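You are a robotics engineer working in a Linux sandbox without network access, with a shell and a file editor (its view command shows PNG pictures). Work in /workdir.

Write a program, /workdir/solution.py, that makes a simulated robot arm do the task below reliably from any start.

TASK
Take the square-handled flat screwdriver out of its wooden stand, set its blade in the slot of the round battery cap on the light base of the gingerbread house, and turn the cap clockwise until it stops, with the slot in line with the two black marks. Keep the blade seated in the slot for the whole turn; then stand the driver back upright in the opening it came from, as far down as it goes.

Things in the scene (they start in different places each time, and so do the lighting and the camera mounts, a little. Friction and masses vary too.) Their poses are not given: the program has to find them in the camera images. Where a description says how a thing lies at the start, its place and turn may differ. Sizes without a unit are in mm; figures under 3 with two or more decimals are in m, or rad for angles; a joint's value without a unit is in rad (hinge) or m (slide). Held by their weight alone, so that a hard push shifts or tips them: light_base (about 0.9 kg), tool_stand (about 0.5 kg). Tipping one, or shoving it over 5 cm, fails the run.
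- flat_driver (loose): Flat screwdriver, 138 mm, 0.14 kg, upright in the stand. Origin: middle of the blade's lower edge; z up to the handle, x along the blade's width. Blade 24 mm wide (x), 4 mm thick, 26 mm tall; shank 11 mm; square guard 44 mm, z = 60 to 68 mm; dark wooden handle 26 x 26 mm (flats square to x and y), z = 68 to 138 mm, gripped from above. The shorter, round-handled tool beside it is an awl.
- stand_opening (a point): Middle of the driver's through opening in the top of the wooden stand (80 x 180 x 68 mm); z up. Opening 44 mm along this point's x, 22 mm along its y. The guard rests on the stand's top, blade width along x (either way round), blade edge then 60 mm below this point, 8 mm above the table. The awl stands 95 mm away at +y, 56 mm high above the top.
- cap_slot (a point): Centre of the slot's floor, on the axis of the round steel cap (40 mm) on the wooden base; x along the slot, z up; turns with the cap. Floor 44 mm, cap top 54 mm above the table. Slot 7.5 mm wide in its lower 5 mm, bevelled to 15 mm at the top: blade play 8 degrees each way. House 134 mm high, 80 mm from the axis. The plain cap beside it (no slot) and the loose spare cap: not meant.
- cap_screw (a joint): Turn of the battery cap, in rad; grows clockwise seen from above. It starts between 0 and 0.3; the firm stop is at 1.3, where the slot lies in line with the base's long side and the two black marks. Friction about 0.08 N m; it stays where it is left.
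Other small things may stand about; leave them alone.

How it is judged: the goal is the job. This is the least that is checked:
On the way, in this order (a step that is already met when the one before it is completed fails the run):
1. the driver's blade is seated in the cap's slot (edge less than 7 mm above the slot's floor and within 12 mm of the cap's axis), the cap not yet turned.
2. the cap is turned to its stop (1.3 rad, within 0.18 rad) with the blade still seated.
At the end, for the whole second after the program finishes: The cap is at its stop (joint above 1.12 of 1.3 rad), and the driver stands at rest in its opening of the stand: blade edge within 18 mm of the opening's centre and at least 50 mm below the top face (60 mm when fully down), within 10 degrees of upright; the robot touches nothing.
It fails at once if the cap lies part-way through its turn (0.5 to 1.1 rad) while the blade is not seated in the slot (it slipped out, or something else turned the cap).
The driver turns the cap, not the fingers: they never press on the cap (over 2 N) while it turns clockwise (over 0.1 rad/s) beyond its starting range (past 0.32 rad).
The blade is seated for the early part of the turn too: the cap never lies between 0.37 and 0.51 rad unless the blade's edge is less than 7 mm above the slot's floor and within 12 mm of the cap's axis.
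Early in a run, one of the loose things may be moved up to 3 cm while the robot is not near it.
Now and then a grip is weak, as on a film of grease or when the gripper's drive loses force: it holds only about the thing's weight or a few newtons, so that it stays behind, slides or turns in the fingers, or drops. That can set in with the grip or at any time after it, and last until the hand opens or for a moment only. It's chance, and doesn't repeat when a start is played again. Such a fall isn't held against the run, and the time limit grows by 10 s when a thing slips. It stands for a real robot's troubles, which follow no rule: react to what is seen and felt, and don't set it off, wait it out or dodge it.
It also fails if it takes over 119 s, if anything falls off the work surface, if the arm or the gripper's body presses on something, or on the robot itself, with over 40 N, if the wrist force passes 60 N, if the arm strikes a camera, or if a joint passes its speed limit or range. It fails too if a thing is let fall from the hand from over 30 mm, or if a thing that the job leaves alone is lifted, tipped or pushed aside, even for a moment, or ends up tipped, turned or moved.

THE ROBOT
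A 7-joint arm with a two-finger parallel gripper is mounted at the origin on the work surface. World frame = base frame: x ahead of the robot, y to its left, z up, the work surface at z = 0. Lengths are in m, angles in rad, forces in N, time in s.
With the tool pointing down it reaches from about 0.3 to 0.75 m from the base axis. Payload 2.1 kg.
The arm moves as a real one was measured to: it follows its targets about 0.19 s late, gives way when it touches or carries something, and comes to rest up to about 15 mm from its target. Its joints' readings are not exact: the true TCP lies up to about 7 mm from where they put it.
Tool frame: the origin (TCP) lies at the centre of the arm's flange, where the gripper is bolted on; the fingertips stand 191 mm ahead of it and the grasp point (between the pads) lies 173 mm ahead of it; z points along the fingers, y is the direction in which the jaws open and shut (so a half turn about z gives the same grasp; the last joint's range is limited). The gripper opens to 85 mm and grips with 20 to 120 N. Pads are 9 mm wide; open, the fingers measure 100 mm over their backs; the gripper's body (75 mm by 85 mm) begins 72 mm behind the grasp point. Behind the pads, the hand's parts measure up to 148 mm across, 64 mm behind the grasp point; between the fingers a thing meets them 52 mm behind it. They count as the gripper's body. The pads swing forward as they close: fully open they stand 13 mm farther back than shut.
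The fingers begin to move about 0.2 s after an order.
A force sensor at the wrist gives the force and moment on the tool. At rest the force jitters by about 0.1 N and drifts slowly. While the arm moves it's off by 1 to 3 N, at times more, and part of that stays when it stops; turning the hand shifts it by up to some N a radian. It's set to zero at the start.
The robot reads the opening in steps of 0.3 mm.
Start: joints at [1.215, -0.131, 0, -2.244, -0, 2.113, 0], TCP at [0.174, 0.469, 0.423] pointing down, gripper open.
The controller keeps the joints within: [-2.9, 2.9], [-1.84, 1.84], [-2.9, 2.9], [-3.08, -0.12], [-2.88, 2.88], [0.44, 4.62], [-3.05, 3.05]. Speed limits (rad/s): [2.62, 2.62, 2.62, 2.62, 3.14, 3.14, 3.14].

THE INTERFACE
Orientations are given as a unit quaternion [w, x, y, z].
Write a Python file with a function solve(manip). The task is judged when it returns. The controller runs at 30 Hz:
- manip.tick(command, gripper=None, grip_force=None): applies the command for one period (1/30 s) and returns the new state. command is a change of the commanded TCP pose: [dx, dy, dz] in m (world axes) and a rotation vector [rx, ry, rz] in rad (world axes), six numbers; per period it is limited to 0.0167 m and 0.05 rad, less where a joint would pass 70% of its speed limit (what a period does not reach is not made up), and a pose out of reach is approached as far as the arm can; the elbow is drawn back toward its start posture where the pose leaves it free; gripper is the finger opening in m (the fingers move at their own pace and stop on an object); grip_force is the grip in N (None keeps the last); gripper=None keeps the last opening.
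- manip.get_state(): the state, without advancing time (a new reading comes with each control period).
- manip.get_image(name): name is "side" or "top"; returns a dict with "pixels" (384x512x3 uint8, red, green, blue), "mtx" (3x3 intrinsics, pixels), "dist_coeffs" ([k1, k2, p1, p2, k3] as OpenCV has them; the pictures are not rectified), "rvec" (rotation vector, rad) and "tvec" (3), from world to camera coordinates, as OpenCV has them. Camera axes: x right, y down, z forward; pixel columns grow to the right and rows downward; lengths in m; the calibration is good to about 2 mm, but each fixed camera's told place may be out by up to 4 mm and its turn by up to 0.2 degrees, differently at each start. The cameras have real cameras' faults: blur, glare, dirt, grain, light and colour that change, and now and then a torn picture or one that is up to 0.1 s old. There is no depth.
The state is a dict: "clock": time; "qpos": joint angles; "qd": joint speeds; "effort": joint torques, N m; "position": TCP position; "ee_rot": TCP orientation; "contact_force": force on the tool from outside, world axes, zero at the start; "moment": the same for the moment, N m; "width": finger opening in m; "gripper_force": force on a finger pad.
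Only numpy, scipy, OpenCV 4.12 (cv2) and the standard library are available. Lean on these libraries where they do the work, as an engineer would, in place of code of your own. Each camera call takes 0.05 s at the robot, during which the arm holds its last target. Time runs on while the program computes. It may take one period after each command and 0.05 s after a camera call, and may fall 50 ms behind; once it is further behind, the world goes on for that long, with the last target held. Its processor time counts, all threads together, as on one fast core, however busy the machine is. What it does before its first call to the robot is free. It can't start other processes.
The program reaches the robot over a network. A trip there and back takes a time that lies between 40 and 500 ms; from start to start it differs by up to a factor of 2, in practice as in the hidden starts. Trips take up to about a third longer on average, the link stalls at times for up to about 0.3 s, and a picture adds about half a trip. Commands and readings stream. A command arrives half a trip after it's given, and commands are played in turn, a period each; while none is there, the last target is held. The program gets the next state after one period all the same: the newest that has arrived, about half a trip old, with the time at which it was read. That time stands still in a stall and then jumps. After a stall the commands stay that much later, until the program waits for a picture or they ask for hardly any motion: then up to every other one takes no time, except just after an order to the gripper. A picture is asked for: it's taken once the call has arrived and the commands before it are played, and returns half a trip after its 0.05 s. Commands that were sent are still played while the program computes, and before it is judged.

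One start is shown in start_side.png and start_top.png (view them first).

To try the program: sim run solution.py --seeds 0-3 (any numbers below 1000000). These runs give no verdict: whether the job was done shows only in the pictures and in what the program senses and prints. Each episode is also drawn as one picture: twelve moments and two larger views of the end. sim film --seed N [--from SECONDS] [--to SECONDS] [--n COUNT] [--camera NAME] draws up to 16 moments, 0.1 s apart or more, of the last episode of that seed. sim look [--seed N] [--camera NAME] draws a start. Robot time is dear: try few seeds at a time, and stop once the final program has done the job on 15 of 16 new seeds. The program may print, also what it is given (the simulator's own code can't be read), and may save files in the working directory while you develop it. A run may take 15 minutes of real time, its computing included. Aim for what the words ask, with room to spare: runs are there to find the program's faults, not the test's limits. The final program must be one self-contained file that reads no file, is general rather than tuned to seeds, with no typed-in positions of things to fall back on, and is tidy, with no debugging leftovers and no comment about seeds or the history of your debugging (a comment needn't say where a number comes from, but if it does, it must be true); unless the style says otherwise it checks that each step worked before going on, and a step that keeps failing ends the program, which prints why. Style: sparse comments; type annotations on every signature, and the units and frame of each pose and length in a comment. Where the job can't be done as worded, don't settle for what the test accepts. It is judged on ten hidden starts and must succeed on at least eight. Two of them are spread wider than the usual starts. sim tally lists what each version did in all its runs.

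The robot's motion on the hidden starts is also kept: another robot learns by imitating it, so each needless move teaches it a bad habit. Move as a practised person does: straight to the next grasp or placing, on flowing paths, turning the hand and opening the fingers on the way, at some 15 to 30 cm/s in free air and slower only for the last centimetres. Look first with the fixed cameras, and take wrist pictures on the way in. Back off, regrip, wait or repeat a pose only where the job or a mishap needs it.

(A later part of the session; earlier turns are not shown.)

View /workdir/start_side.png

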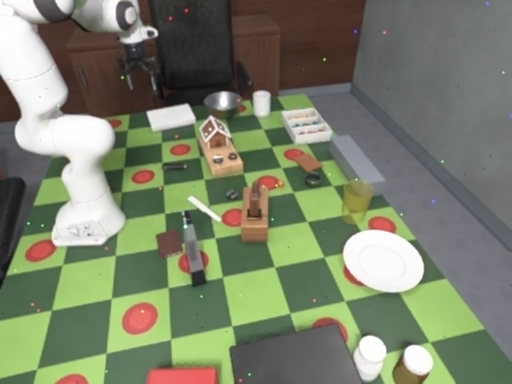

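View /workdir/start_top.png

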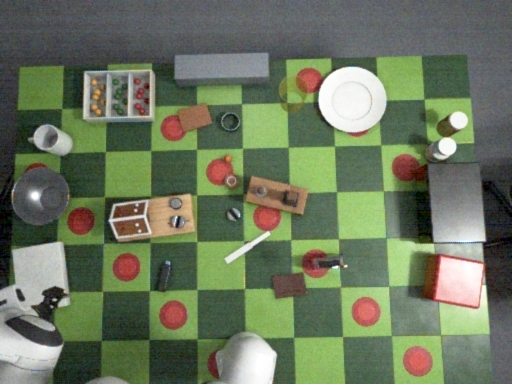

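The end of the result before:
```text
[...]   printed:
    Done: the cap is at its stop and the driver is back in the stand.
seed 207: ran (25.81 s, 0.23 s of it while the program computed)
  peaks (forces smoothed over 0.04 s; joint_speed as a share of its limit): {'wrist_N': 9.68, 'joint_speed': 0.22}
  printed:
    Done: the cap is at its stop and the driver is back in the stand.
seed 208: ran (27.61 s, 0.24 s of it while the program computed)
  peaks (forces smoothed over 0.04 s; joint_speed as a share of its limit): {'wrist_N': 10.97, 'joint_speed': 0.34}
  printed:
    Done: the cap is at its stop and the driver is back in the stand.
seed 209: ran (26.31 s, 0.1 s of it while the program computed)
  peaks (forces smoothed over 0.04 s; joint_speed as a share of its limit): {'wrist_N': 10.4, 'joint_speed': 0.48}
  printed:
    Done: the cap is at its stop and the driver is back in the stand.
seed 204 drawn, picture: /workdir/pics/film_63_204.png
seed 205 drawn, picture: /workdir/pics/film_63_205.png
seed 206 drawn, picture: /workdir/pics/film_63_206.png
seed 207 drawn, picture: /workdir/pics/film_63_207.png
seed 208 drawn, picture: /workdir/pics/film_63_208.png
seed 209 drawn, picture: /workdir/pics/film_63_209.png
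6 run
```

```bash
cd /workdir && sim run solution.py --seeds 210-215; sim tally | tail -8
```

```text
seed 210: ran (28.31 s, 0.21 s of it while the program computed)
  peaks (forces smoothed over 0.04 s; joint_speed as a share of its limit): {'wrist_N': 8.63, 'joint_speed': 0.47}
  printed:
    Done: the cap is at its stop and the driver is back in the stand.
seed 211: ran (30.18 s, 0.57 s of it while the program computed)
  peaks (forces smoothed over 0.04 s; joint_speed as a share of its limit): {'wrist_N': 9.42, 'joint_speed': 0.25}
  printed:
    Done: the cap is at its stop and the driver is back in the stand.
seed 212: ran (28.7 s, 0.23 s of it while the program computed)
  peaks (forces smoothed over 0.04 s; joint_speed as a share of its limit): {'wrist_N': 12.15, 'joint_speed': 0.44}
  printed:
    The grip is weak; gripping again.
    Done: the cap is at its stop and the driver is back in the stand.
seed 213: ran (33.55 s, 0.23 s of it while the program computed)
  peaks (forces smoothed over 0.04 s; joint_speed as a share of its limit): {'wrist_N': 7.63, 'joint_speed': 0.49}
  printed:
    The grip is weak; gripping again.
    Done: the cap is at its stop and the driver is back in the stand.
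seed 214: ran (25.47 s, 0.16 s of it while the program computed)
  peaks (forces smoothed over 0.04 s; joint_speed as a share of its limit): {'wrist_N': 10.12, 'joint_speed': 0.27}
  printed:
    Done: the cap is at its stop and the driver is back in the stand.
seed 215: ran (29.31 s, 0.2 s of it while the program computed)
  peaks (forces smoothed over 0.04 s; joint_speed as a share of its limit): {'wrist_N': 8.61, 'joint_speed': 0.26}
  printed:
    Done: the cap is at its stop and the driver is back in the stand.
seed 210 drawn, picture: /workdir/pics/film_69_210.png
seed 211 drawn, picture: /workdir/pics/film_69_211.png
seed 212 drawn, picture: /workdir/pics/film_69_212.png
seed 213 drawn, picture: /workdir/pics/film_69_213.png
seed 214 drawn, picture: /workdir/pics/film_69_214.png
seed 215 drawn, picture: /workdir/pics/film_69_215.png
6 run
version 13, dev/run.py: 1 runs, on seeds 29; peak wrist force 21 N, highest fall 21 mm, largest shift of a thing to be left alone 0 mm
version 14, dev/run.py: 1 runs, on seeds 30; peak wrist force 14 N, highest fall 99 mm, largest shift of a thing to be left alone 0 mm
version 15, dev/run.py: 2 runs, on seeds 31-32; peak wrist force 9 N, highest fall 0 mm, largest shift of a thing to be left alone 2 mm
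version 16, dev/run.py: 1 runs, on seeds 33; peak wrist force 12 N, highest fall 0 mm, largest shift of a thing to be left alone 0 mm
version 17, dev/run.py: 1 runs, on seeds 34; peak wrist force 8 N, highest fall 0 mm, largest shift of a thing to be left alone 1 mm
version 18, dev/run.py: 1 runs, on seeds 30; peak wrist force 34 N, highest fall 12 mm, largest shift of a thing to be left alone 11 mm
version 19, dev/run.py: 1 runs, on seeds 35; peak wrist force 21 N, highest fall 133 mm, largest shift of a thing to be left alone 0 mm
version 20, solution.py as it stands: 16 runs, on seeds 200-215; peak wrist force 12 N, highest fall 0 mm, largest shift of a thing to be left alone 2 mm
```

```bash
cd /workdir && python - <<'EOF'
import cv2,glob,numpy as np
for part in range(2):
    t=[]
    for s in range(200+8*part,208+8*part):
        im=cv2.imread(glob.glob(f'pics/film_*_{s}.png')[0])
        a=cv2.resize(im[820:1010,130:470],None,fx=1.8,fy=1.8,interpolation=cv2.INTER_CUBIC)
        b=cv2.resize(im[790:1075,790:1040],None,fx=1.2,fy=1.2,interpolation=cv2.INTER_CUBIC)
        x=np.hstack([a,b]);cv2.putText(x,str(s),(5,22),0,.8,(0,255,255),2);t.append(x)
    cv2.imwrite(f'/tmp/end{part}.png',np.vstack([np.hstack(t[i:i+2]) for i in range(0,8,2)]))
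EOF
sim tally --help 2>&1 | head; sim tally | head -5
```

View /tmp/end0.png

View /tmp/end1.png

```text
usage: sim tally [-h] [program]

positional arguments:
  program

options:
  -h, --help  show this help message and exit
versions 1-8: 41 runs
version 9, dev/run.py: 1 runs, on seeds 13; peak wrist force 4 N, highest fall 146 mm, largest shift of a thing to be left alone 2 mm
version 10, dev/run.py: 1 runs, on seeds 19; peak wrist force 11 N, highest fall 133 mm, largest shift of a thing to be left alone 2 mm
version 11, dev/run.py: 1 runs, on seeds 3; peak wrist force 10 N, highest fall 0 mm, largest shift of a thing to be left alone 0 mm
version 12, dev/run.py: 1 runs, on seeds 28; peak wrist force 12 N, highest fall 0 mm, largest shift of a thing to be left alone 0 mm
```

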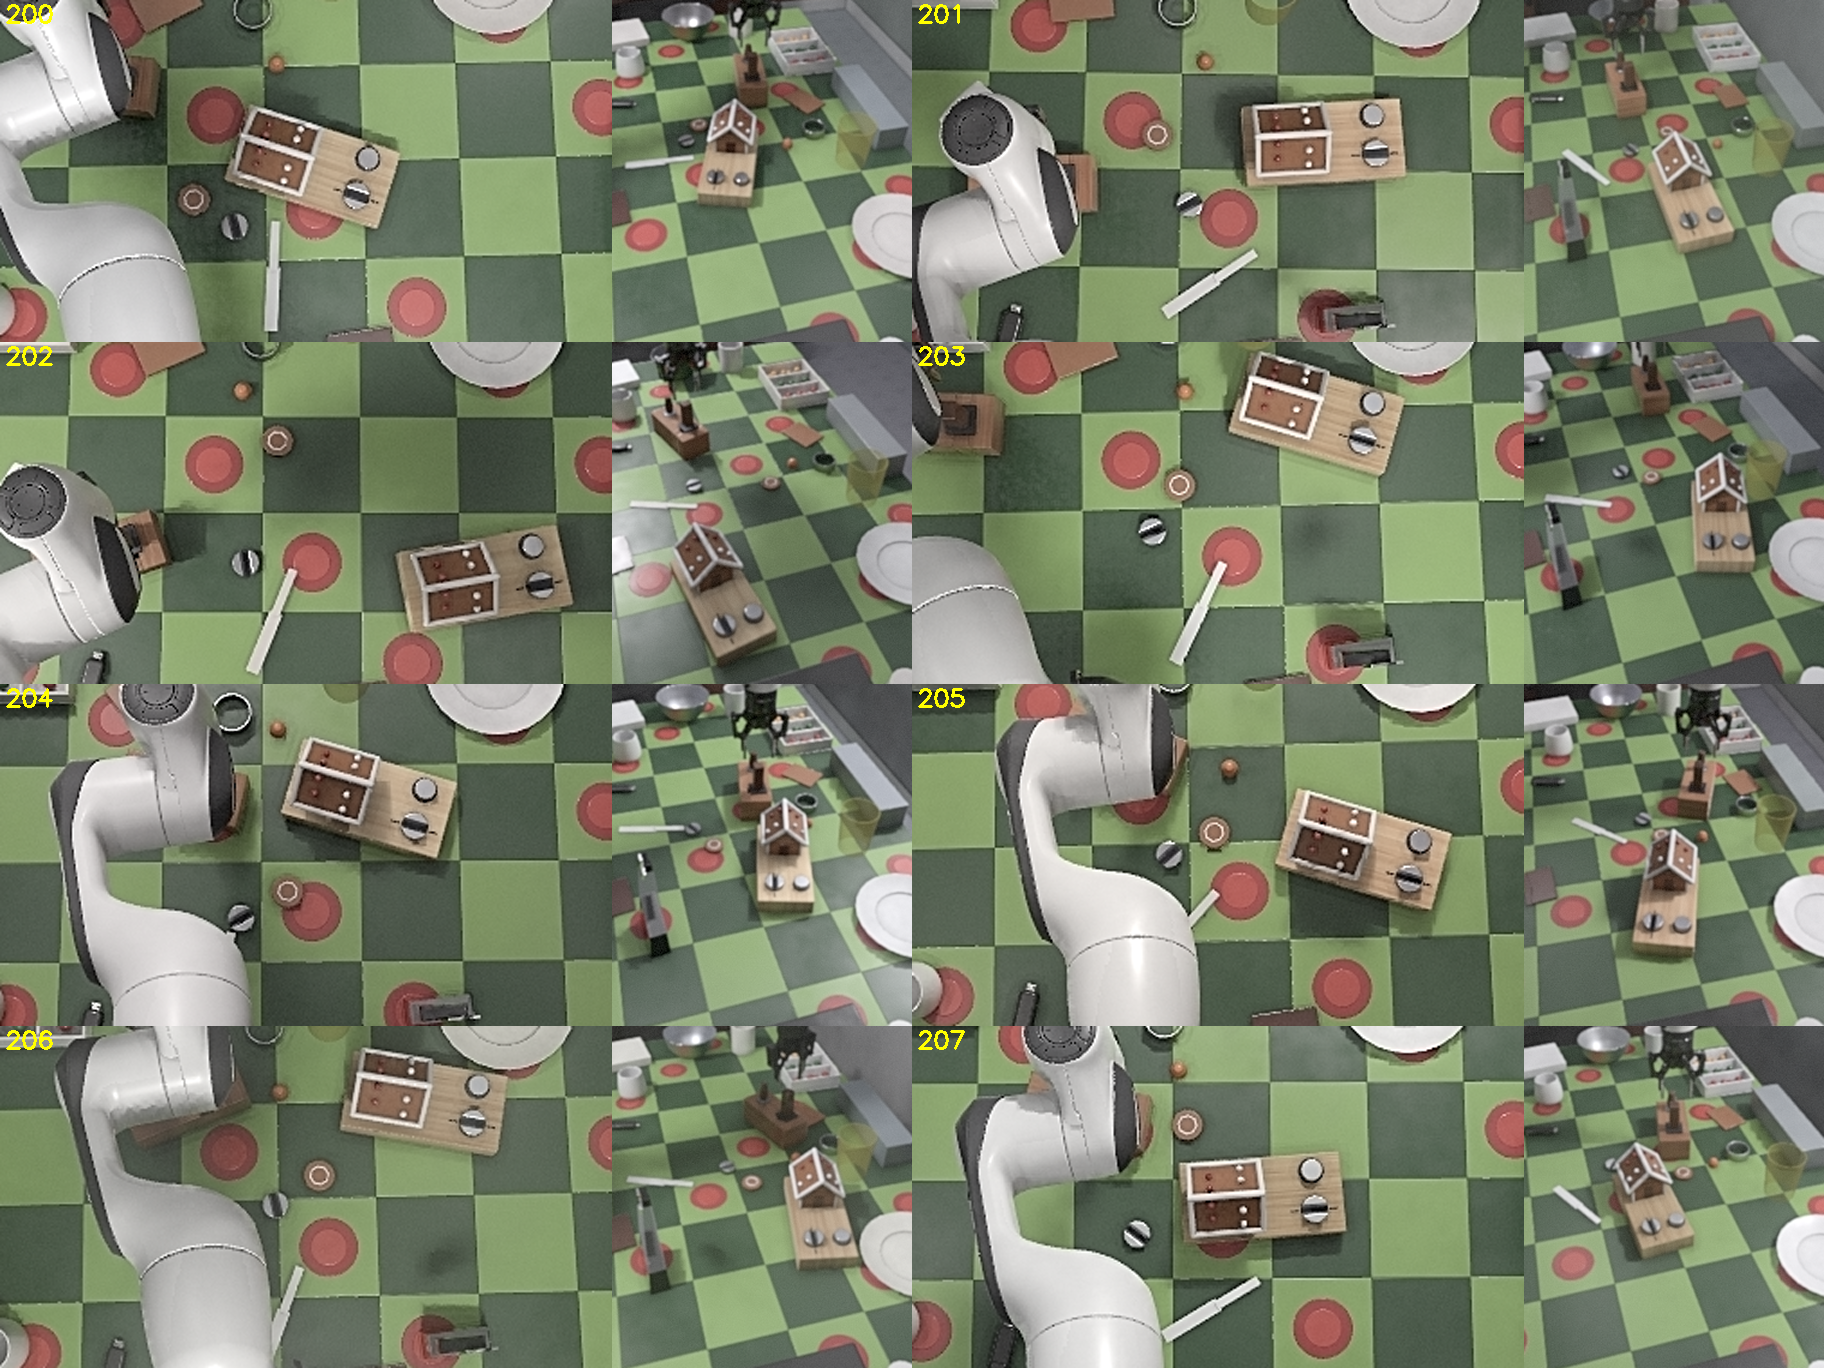

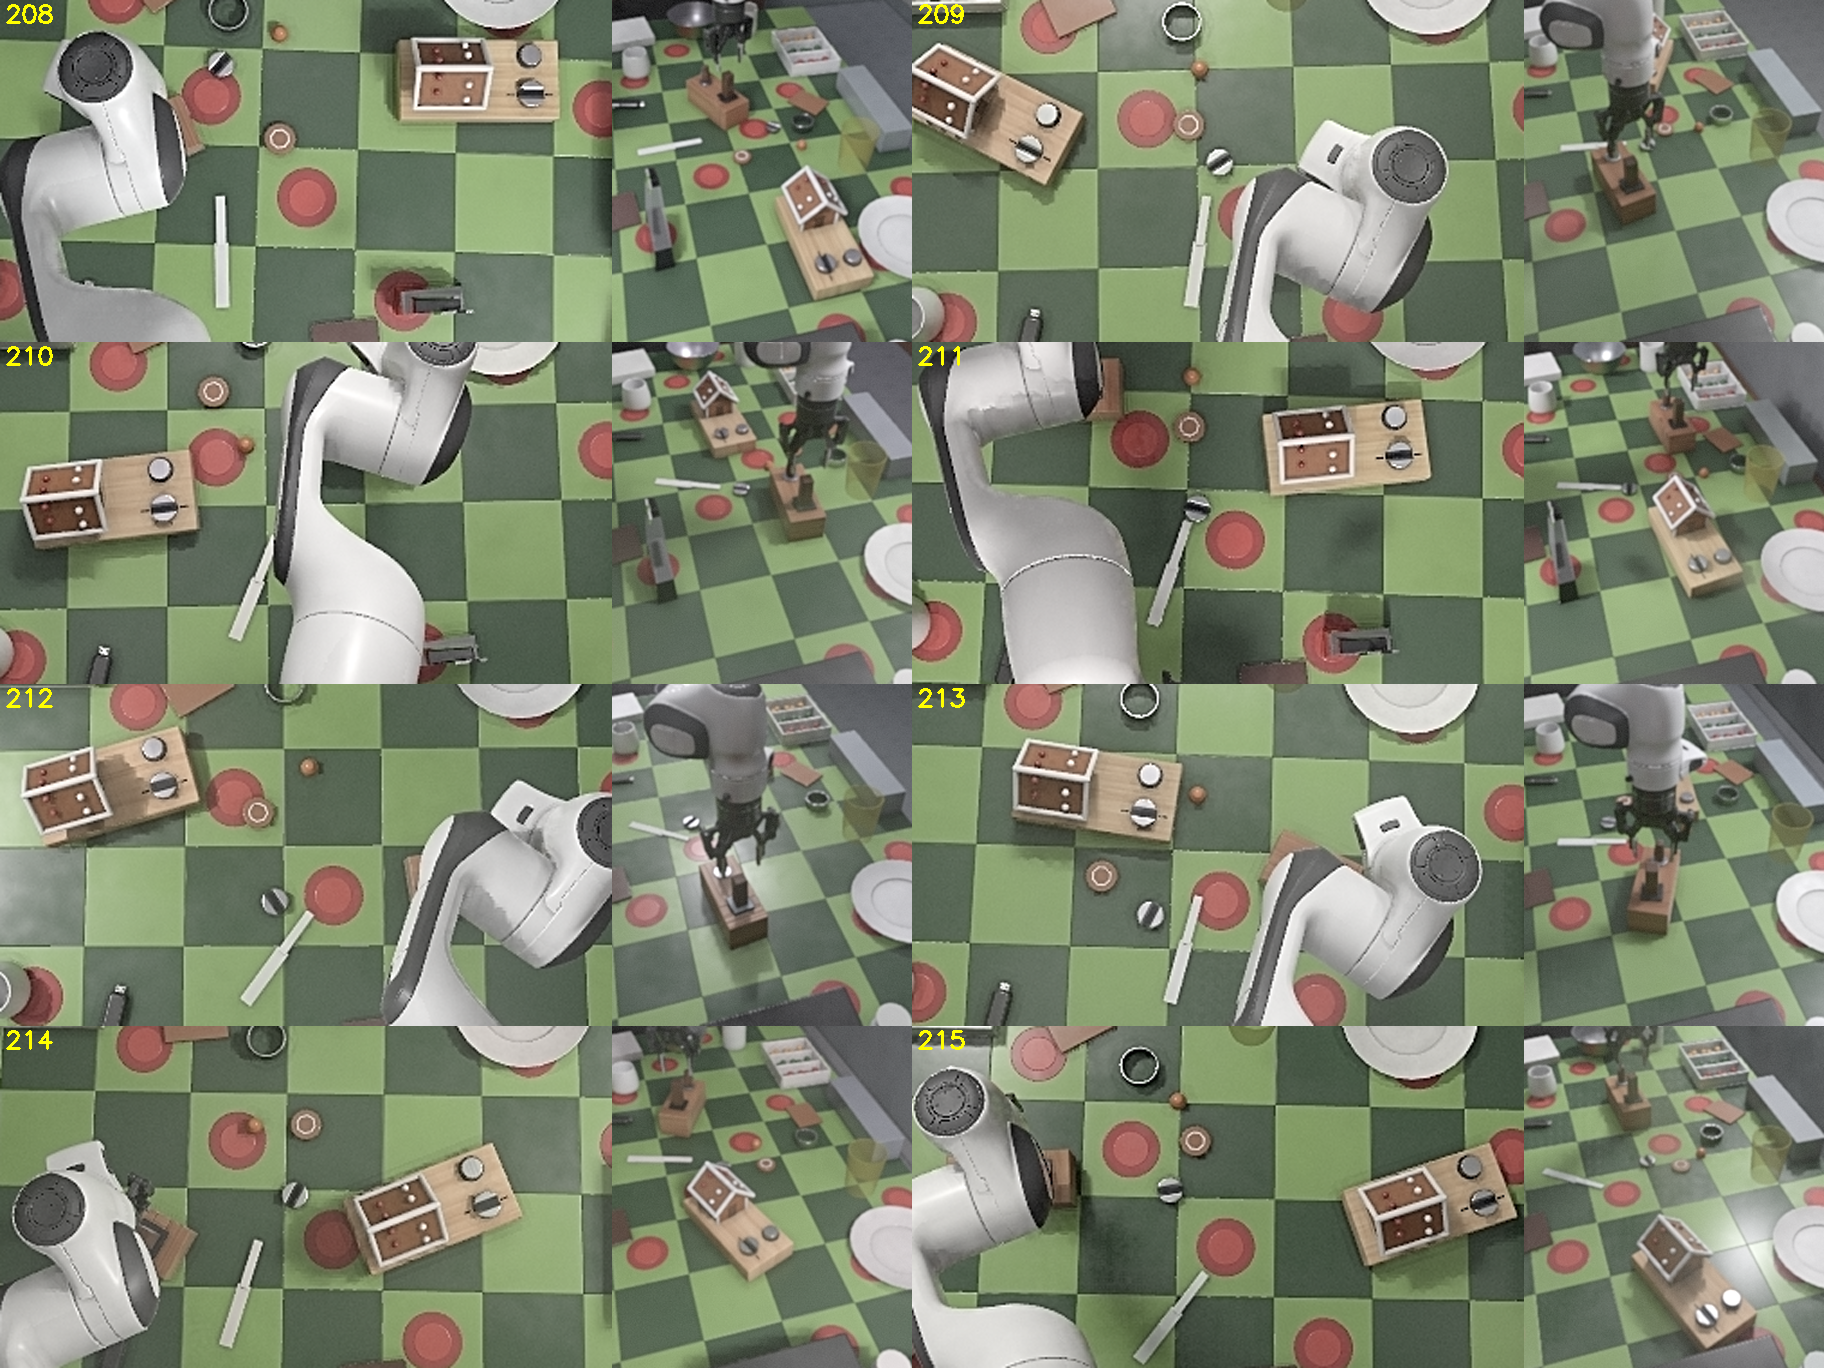

